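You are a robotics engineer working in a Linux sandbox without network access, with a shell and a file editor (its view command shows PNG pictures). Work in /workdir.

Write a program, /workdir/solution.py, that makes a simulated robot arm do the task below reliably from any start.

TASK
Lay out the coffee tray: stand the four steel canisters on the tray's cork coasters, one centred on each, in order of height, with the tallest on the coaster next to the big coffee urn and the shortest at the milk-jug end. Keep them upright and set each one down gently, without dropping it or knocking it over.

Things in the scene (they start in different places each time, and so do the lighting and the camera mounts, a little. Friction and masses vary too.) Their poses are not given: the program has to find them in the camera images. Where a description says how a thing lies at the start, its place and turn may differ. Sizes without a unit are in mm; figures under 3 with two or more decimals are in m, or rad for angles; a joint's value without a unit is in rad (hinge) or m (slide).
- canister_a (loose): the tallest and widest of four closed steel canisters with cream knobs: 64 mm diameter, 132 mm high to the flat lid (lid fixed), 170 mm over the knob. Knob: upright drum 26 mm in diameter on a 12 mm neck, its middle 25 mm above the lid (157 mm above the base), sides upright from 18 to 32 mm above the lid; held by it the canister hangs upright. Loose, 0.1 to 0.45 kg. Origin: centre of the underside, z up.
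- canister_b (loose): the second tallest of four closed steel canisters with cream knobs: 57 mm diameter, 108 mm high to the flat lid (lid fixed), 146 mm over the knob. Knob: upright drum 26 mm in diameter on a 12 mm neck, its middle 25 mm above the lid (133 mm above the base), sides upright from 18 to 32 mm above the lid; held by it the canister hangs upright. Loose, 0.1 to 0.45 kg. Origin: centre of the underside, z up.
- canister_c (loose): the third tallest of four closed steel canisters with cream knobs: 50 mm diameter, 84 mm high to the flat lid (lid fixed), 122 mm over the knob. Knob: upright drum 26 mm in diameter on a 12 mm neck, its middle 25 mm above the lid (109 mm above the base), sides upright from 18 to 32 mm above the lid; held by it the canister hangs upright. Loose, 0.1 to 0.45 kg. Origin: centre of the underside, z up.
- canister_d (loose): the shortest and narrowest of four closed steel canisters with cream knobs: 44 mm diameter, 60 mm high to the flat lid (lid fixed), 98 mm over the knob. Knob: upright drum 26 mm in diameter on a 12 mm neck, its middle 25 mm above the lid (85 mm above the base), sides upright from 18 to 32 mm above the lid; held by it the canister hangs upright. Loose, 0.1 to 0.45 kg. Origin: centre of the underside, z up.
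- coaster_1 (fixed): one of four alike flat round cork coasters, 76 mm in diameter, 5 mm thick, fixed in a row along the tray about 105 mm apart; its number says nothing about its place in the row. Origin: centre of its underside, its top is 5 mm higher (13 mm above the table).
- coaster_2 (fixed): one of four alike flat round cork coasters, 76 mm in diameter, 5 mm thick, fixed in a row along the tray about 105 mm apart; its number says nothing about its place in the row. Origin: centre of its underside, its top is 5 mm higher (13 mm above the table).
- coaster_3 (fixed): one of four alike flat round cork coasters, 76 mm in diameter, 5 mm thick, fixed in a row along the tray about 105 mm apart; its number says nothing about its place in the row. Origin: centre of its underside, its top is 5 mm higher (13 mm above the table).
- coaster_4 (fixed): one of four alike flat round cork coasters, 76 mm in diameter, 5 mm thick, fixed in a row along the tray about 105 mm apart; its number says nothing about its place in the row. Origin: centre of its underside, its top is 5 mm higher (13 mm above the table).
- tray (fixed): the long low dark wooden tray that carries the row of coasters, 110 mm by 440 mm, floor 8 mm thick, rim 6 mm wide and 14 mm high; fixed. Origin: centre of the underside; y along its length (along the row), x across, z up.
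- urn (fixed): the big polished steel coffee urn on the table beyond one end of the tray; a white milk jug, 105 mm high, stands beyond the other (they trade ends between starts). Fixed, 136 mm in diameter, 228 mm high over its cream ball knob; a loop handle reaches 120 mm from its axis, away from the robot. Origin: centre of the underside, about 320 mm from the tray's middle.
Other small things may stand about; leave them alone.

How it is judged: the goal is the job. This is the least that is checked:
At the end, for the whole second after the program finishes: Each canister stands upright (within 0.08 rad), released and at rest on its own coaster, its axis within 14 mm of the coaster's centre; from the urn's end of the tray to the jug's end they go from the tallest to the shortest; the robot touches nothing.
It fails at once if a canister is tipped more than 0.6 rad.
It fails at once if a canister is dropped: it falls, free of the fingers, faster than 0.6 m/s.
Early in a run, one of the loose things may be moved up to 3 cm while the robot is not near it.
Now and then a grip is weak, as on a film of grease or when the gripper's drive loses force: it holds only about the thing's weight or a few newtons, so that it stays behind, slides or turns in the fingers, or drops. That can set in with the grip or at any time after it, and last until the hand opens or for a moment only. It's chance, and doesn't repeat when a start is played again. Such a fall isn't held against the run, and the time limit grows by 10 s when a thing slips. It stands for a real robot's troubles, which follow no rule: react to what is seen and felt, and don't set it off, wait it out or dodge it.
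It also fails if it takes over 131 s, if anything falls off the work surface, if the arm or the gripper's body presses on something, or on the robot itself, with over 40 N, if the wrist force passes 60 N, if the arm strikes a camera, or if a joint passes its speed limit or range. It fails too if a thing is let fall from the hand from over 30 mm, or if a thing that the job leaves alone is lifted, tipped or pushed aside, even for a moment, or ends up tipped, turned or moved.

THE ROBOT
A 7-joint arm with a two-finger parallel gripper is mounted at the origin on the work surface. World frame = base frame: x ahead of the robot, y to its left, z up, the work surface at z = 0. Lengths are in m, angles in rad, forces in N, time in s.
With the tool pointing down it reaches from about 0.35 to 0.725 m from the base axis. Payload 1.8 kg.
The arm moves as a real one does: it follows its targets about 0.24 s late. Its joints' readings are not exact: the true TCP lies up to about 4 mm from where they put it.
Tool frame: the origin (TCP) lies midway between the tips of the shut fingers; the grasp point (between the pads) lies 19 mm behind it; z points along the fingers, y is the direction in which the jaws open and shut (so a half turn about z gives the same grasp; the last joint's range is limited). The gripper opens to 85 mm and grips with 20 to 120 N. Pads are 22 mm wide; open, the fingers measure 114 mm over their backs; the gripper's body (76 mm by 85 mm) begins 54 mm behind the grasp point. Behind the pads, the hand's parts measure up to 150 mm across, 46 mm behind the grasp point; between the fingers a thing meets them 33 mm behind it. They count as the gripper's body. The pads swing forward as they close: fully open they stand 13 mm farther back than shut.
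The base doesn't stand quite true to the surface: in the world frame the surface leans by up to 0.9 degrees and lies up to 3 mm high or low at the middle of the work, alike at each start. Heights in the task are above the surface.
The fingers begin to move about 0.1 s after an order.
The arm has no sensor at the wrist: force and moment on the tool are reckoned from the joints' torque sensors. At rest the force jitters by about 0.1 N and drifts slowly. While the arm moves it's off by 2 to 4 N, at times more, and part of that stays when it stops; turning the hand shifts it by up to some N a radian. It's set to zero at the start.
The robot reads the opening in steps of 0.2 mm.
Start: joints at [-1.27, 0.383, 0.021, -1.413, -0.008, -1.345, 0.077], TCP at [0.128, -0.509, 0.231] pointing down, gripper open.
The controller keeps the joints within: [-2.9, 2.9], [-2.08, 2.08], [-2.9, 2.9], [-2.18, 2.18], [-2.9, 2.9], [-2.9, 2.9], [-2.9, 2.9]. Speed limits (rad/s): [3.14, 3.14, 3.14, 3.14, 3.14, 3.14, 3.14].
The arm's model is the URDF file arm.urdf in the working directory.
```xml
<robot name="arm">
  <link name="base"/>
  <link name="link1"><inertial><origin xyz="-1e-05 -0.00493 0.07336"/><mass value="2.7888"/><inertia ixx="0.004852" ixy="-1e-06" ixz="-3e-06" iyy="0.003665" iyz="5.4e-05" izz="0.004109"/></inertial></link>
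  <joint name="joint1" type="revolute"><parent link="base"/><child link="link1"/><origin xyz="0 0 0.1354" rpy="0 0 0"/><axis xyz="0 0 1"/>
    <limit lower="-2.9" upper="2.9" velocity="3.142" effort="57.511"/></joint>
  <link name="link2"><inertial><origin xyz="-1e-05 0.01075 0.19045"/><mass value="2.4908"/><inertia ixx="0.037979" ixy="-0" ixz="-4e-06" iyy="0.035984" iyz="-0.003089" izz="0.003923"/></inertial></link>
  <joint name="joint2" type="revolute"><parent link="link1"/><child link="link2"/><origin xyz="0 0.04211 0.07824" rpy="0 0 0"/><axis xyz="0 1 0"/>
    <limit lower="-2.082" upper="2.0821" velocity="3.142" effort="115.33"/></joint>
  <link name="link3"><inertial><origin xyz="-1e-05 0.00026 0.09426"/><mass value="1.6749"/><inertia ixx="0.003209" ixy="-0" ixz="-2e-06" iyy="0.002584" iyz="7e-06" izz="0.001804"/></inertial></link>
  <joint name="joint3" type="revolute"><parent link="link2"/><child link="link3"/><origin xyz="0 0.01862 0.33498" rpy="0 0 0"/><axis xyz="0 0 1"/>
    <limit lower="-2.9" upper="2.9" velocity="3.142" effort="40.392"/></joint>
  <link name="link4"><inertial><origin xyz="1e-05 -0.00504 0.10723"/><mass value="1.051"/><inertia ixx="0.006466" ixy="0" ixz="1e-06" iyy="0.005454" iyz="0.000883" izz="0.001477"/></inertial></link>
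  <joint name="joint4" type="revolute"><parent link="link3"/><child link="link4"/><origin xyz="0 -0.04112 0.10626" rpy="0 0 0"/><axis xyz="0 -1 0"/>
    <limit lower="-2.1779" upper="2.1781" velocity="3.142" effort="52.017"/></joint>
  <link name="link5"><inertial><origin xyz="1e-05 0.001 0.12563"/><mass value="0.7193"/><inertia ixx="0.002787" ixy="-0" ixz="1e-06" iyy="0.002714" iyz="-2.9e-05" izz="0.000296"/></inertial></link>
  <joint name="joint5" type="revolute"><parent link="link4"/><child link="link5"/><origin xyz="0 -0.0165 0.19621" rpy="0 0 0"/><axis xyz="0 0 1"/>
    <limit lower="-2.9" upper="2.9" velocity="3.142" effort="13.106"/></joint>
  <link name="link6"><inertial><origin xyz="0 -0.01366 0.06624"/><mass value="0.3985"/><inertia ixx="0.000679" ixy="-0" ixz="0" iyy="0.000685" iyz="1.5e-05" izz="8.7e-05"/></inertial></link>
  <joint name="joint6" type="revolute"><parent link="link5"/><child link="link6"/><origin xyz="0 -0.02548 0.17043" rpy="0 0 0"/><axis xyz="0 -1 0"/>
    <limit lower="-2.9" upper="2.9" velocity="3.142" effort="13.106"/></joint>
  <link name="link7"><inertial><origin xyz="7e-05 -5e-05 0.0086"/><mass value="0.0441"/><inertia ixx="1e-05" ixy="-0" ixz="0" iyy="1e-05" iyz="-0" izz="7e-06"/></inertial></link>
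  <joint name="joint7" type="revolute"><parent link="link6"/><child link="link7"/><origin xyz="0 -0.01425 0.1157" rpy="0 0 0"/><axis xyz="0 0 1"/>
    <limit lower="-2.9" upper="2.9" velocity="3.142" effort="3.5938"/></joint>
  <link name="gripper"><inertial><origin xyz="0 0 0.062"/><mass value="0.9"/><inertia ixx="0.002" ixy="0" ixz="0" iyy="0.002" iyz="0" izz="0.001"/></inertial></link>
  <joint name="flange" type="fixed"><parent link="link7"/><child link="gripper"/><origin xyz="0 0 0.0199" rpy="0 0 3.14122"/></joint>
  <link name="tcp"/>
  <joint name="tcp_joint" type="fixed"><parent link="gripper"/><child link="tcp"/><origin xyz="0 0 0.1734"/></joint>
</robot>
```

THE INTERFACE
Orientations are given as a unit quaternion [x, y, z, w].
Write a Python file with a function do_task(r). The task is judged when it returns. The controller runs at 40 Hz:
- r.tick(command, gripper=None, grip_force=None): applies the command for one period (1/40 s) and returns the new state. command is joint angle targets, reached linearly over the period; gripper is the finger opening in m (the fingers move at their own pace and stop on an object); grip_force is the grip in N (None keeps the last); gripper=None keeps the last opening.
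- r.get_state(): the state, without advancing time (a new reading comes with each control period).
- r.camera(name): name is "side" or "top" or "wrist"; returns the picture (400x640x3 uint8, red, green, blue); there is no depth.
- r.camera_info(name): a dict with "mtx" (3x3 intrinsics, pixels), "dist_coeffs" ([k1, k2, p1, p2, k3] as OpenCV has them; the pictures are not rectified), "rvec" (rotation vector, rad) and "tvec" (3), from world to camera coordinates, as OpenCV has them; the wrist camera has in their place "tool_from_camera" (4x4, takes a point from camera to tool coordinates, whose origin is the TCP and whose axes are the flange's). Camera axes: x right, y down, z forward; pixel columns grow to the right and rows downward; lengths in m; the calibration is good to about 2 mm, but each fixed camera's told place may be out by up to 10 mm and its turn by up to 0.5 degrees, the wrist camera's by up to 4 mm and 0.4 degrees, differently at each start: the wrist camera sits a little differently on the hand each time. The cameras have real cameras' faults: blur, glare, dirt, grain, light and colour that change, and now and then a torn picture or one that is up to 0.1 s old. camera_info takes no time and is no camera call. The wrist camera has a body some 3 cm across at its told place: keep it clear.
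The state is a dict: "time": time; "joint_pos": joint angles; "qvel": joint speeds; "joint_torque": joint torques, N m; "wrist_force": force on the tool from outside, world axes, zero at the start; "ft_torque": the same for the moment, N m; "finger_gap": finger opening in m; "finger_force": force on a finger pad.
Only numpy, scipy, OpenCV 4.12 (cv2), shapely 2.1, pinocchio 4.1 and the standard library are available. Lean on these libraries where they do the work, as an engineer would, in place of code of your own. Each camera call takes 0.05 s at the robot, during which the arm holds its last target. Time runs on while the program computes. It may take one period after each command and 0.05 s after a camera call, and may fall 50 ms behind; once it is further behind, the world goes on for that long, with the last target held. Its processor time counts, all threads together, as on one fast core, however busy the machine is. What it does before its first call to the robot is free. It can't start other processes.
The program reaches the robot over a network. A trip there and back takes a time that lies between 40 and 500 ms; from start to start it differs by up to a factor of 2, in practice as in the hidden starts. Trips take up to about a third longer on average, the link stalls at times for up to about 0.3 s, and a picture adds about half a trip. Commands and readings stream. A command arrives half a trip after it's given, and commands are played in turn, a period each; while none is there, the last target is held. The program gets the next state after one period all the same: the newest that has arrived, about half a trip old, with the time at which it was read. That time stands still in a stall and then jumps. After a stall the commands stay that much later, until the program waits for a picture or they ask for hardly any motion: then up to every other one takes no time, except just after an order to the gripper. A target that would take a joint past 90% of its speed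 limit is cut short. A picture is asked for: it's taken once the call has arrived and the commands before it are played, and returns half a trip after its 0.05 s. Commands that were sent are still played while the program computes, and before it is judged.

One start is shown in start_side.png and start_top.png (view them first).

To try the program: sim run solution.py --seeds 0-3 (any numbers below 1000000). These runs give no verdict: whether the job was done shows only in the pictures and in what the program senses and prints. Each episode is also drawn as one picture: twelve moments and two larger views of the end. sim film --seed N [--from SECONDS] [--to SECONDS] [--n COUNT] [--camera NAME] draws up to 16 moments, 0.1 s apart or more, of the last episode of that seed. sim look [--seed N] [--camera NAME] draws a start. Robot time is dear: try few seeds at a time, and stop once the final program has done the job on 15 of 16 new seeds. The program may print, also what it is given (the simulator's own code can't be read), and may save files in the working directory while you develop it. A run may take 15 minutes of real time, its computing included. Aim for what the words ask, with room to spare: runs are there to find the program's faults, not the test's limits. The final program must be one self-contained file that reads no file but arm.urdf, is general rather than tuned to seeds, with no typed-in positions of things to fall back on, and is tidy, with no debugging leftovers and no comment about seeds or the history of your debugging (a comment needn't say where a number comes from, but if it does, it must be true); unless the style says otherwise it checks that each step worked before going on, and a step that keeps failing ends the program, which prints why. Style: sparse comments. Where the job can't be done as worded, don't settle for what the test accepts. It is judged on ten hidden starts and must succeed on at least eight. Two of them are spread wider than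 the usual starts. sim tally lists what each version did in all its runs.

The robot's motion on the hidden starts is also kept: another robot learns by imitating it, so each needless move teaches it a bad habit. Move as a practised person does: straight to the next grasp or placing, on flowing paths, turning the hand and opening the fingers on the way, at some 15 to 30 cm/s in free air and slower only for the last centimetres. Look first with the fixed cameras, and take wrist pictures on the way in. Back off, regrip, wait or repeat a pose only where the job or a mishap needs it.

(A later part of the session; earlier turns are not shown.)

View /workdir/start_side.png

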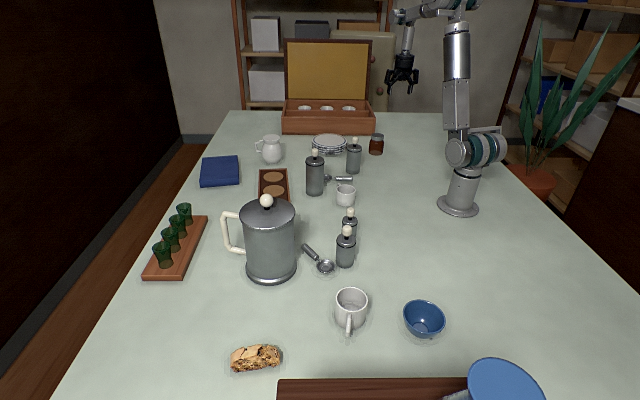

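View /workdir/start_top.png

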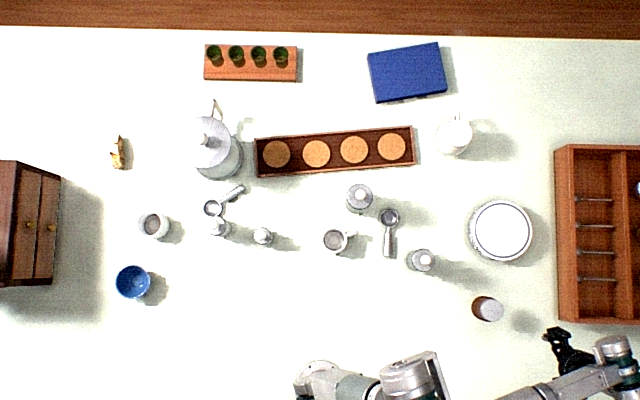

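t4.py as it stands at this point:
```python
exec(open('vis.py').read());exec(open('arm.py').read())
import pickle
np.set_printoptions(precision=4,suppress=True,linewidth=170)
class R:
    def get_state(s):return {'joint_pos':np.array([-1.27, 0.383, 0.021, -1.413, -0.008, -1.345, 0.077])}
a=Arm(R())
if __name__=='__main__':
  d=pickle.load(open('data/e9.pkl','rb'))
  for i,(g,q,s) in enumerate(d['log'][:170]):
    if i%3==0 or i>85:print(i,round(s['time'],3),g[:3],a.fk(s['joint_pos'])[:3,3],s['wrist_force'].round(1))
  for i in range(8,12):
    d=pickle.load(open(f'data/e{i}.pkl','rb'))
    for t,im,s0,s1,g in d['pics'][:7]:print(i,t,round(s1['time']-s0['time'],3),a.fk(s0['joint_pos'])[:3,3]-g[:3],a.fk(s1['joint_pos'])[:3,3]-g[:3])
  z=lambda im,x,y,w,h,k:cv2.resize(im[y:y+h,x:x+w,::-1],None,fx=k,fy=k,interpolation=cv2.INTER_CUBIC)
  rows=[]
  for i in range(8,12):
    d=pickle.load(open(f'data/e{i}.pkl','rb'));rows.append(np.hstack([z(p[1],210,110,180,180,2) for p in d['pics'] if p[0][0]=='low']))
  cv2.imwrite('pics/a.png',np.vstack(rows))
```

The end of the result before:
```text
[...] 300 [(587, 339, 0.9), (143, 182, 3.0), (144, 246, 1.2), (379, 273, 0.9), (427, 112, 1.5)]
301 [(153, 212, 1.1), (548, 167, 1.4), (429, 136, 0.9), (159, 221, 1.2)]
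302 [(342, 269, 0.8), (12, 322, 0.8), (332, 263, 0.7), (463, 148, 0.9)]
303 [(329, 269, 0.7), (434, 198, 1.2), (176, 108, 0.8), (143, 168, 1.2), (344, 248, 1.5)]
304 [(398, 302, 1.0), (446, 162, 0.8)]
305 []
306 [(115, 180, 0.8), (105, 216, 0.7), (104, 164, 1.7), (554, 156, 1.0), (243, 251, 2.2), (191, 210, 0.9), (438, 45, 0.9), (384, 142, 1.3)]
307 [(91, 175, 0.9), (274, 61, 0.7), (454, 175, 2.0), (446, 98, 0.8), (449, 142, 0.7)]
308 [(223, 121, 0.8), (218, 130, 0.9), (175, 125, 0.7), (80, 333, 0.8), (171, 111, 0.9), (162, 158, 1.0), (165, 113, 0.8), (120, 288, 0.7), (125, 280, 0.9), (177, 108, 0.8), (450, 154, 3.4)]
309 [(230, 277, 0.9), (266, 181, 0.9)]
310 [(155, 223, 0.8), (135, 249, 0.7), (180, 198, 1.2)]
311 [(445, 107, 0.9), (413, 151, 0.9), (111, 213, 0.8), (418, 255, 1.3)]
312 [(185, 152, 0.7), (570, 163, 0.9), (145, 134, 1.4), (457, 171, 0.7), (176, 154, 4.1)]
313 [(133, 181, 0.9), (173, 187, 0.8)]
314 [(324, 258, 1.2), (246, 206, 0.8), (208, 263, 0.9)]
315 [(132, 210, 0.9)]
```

```bash
cd /workdir; cat > df.py <<'E'
import subprocess,re,cv2,numpy as np,sys
def pair(seed,a,b,cam='top'):
    o=subprocess.run(f'sim film --seed {seed} --from {a} --to {b} --n 2 --camera {cam}',shell=True,capture_output=True,text=True).stdout
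    im=cv2.imread(re.search(r'/workdir\S+png',o)[0]);return im[:,:600],im[:,600:]
def anag(a,b):
    f=lambda x:(lambda g:np.uint8(np.clip(128+2*(g-cv2.GaussianBlur(g,(0,0),6)),0,255)))(np.float32(cv2.cvtColor(x,cv2.COLOR_BGR2GRAY)))
    return np.dstack([f(b),f(b),f(a)])
if __name__=='__main__':
    S=list(map(int,sys.argv[1:]));o=[]
    for s in S:
        x=cv2.resize(anag(*pair(s,0,60))[170:370,70:550],None,fx=2,fy=2,interpolation=cv2.INTER_CUBIC);cv2.putText(x,str(s),(5,30),0,1,(0,255,255),2);o.append(x)
    if len(o)%2:o.append(o[0]*0)
    cv2.imwrite('pics/a.png',np.vstack([np.hstack(o[k:k+2]) for k in range(0,len(o),2)]))
E
python df.py 4 5 7 9 10 11 15 21
```

View /workdir/pics/a.png

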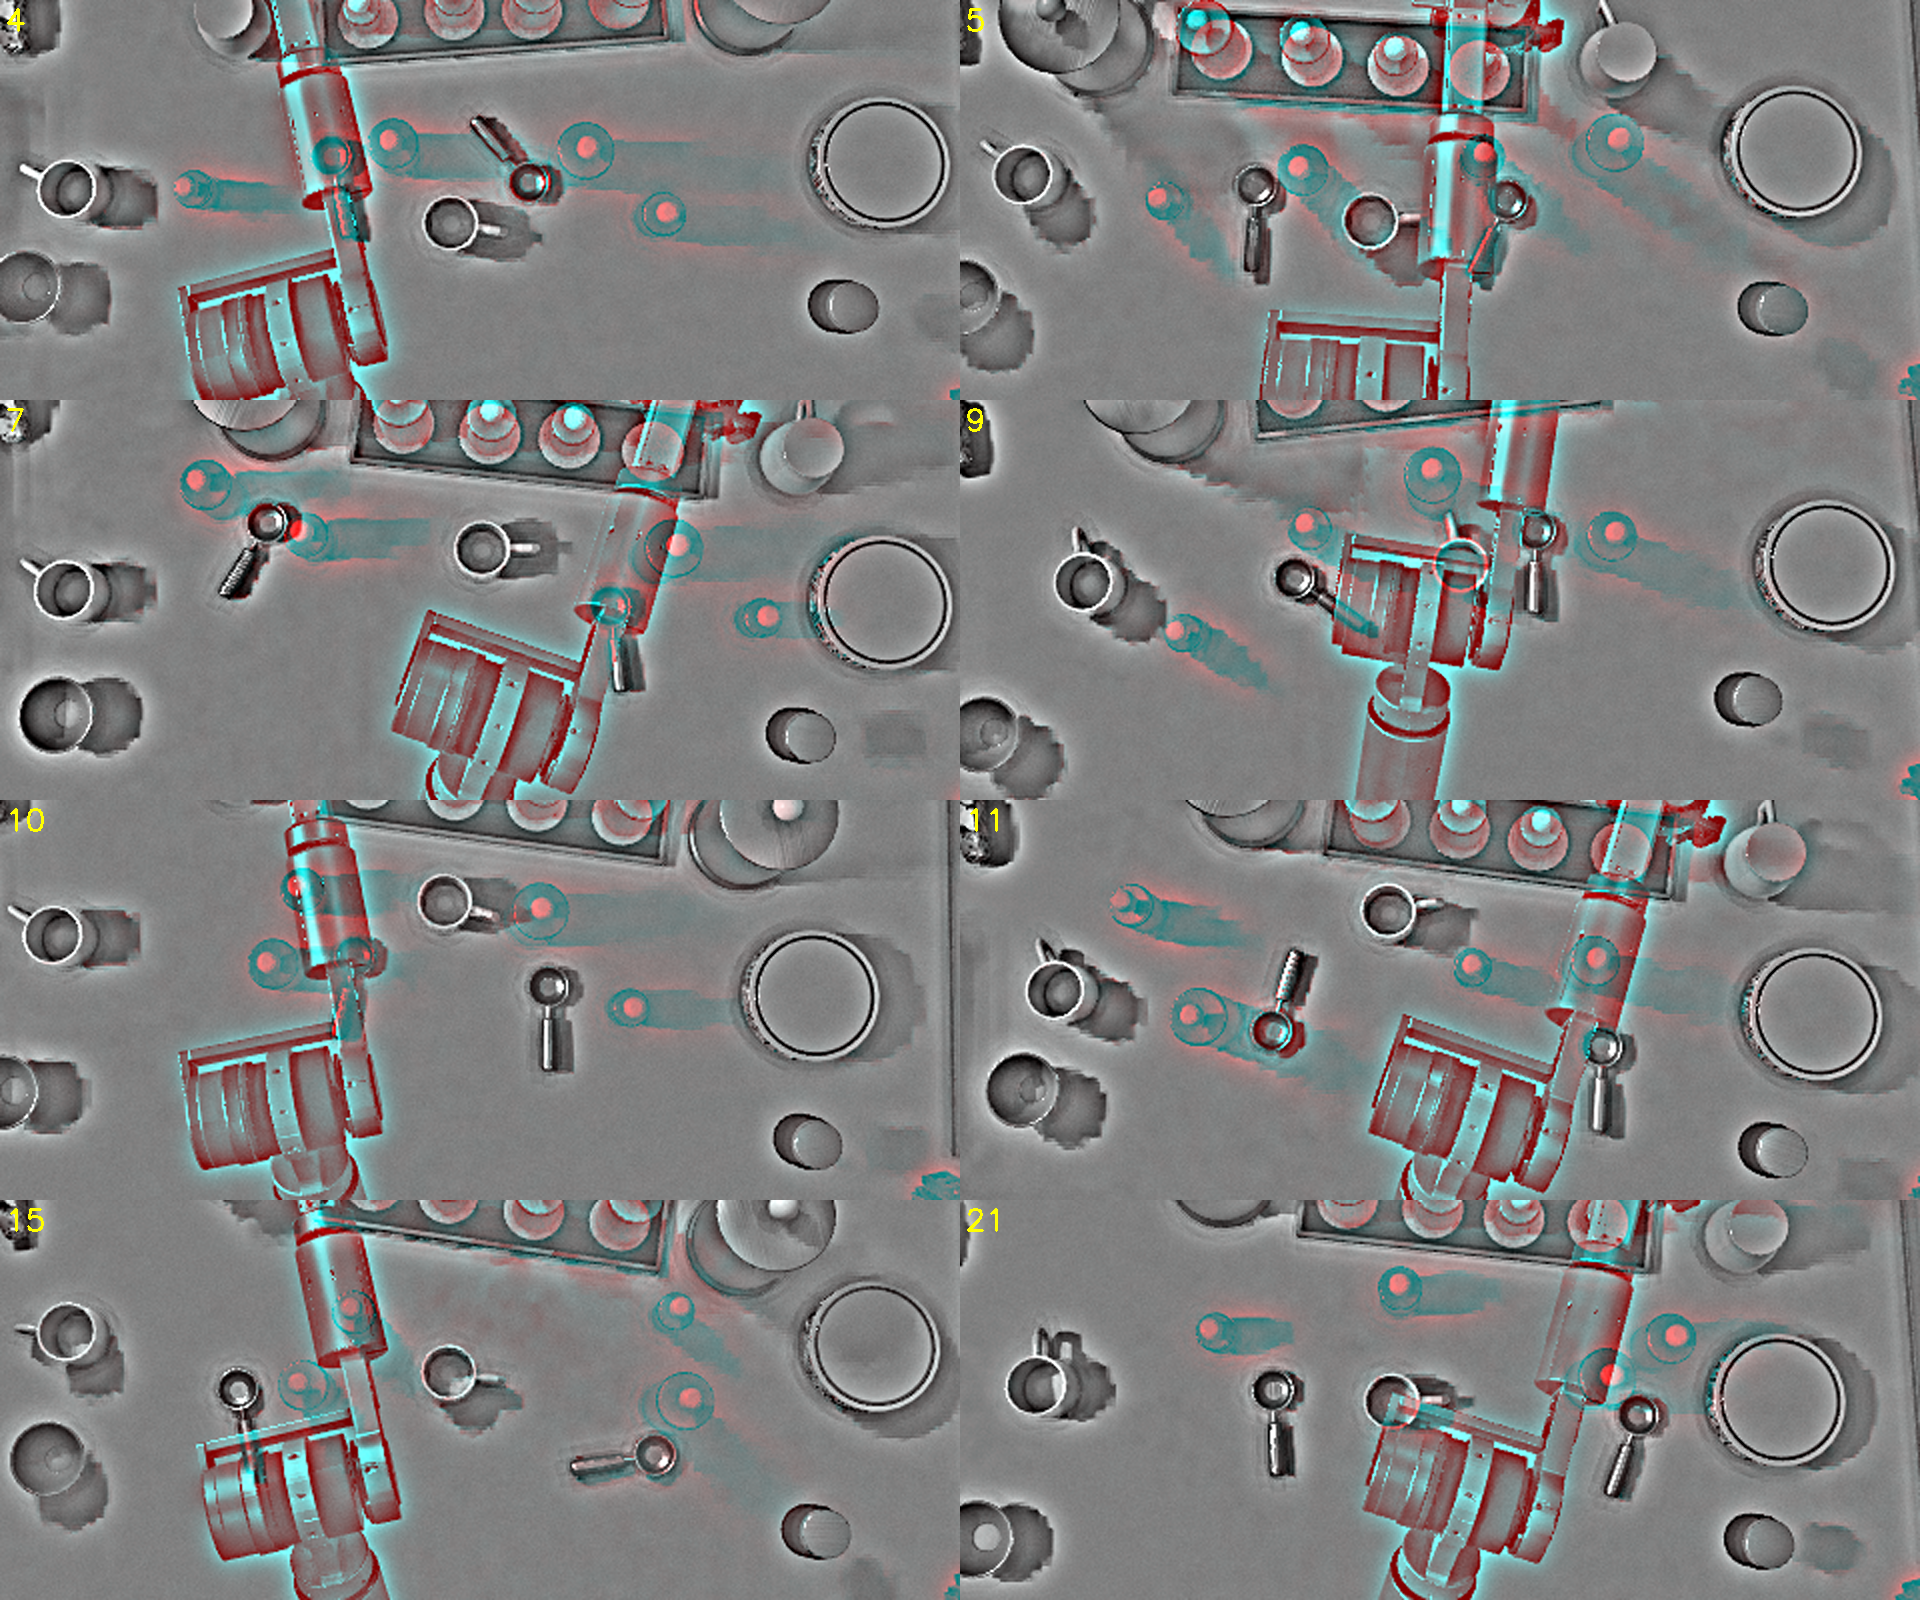

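```bash
cd /workdir; python - <<'E'
from df import *
o=[]
for s,t in((3,60),(3,21),(6,60),(6,23),(8,60),(8,20),(4,12),(4,29),(10,12),(10,31)):
    x=cv2.resize(anag(*pair(s,0,t))[170:370,70:550],None,fx=2,fy=2,interpolation=cv2.INTER_CUBIC);cv2.putText(x,f'{s} {t}',(5,30),0,1,(0,255,255),2);o.append(x)
cv2.imwrite('pics/a.png',np.vstack([np.hstack(o[k:k+2]) for k in range(0,len(o),2)]))
E
```

View /workdir/pics/a.png

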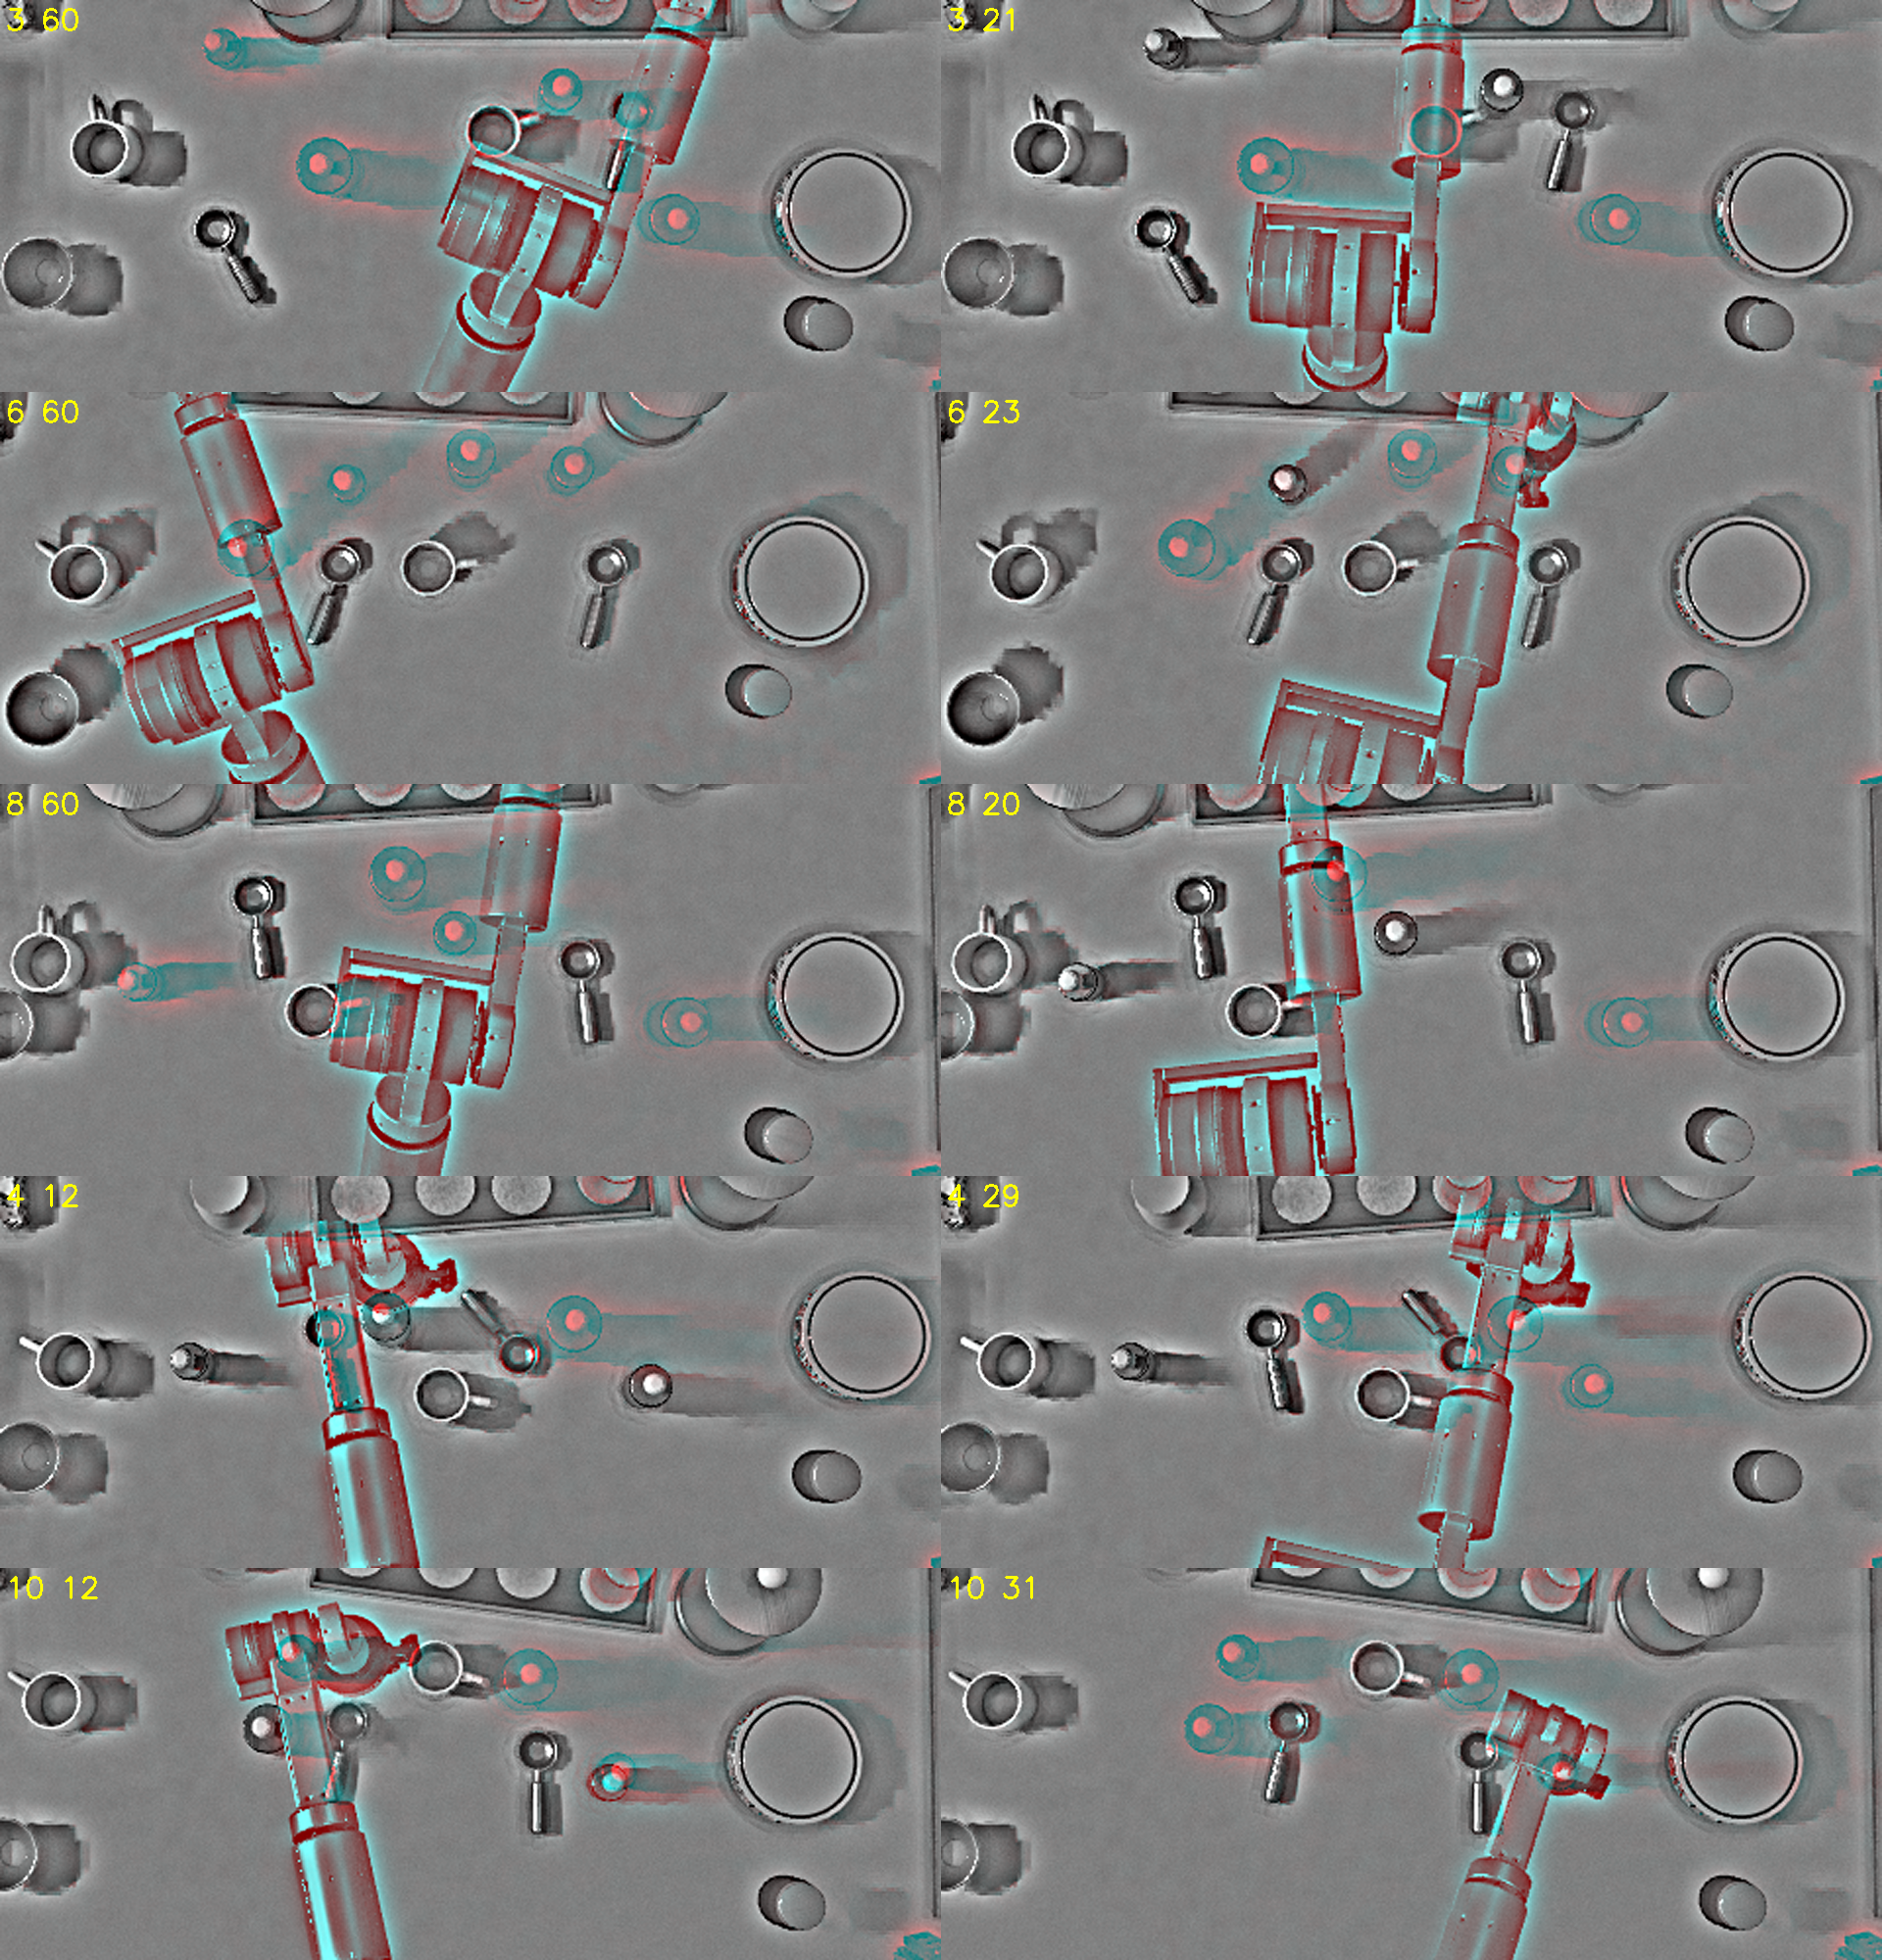

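```bash
cd /workdir; python - <<'E'
from df import *
o=[]
for s,t,x,y in((3,60,335,232),(3,31,335,232),(10,31,315,225),(9,30,320,245),(4,60,335,255),(21,60,405,265),(15,60,395,290),(7,60,208,235)):
    a,b=pair(s,0,t);c=lambda im:cv2.resize(im[y-30:y+30,x-40:x+40],None,fx=4,fy=4,interpolation=cv2.INTER_CUBIC)
    im=np.hstack([c(a),c(b),c(anag(a,b))]);cv2.putText(im,f'{s} {t}',(5,30),0,1,(0,0,255),2);o.append(im)
cv2.imwrite('pics/a.png',np.vstack([np.hstack(o[k:k+2]) for k in range(0,len(o),2)]))
o=[anag(*pair(s,0,60,c)) for s in(3,15,21) for c in('top','side')]
cv2.imwrite('pics/b.png',cv2.resize(np.vstack([np.hstack(o[k:k+2]) for k in range(0,6,2)]),None,fx=1.45,fy=1.45))
E
```

View /workdir/pics/a.png

View /workdir/pics/b.png

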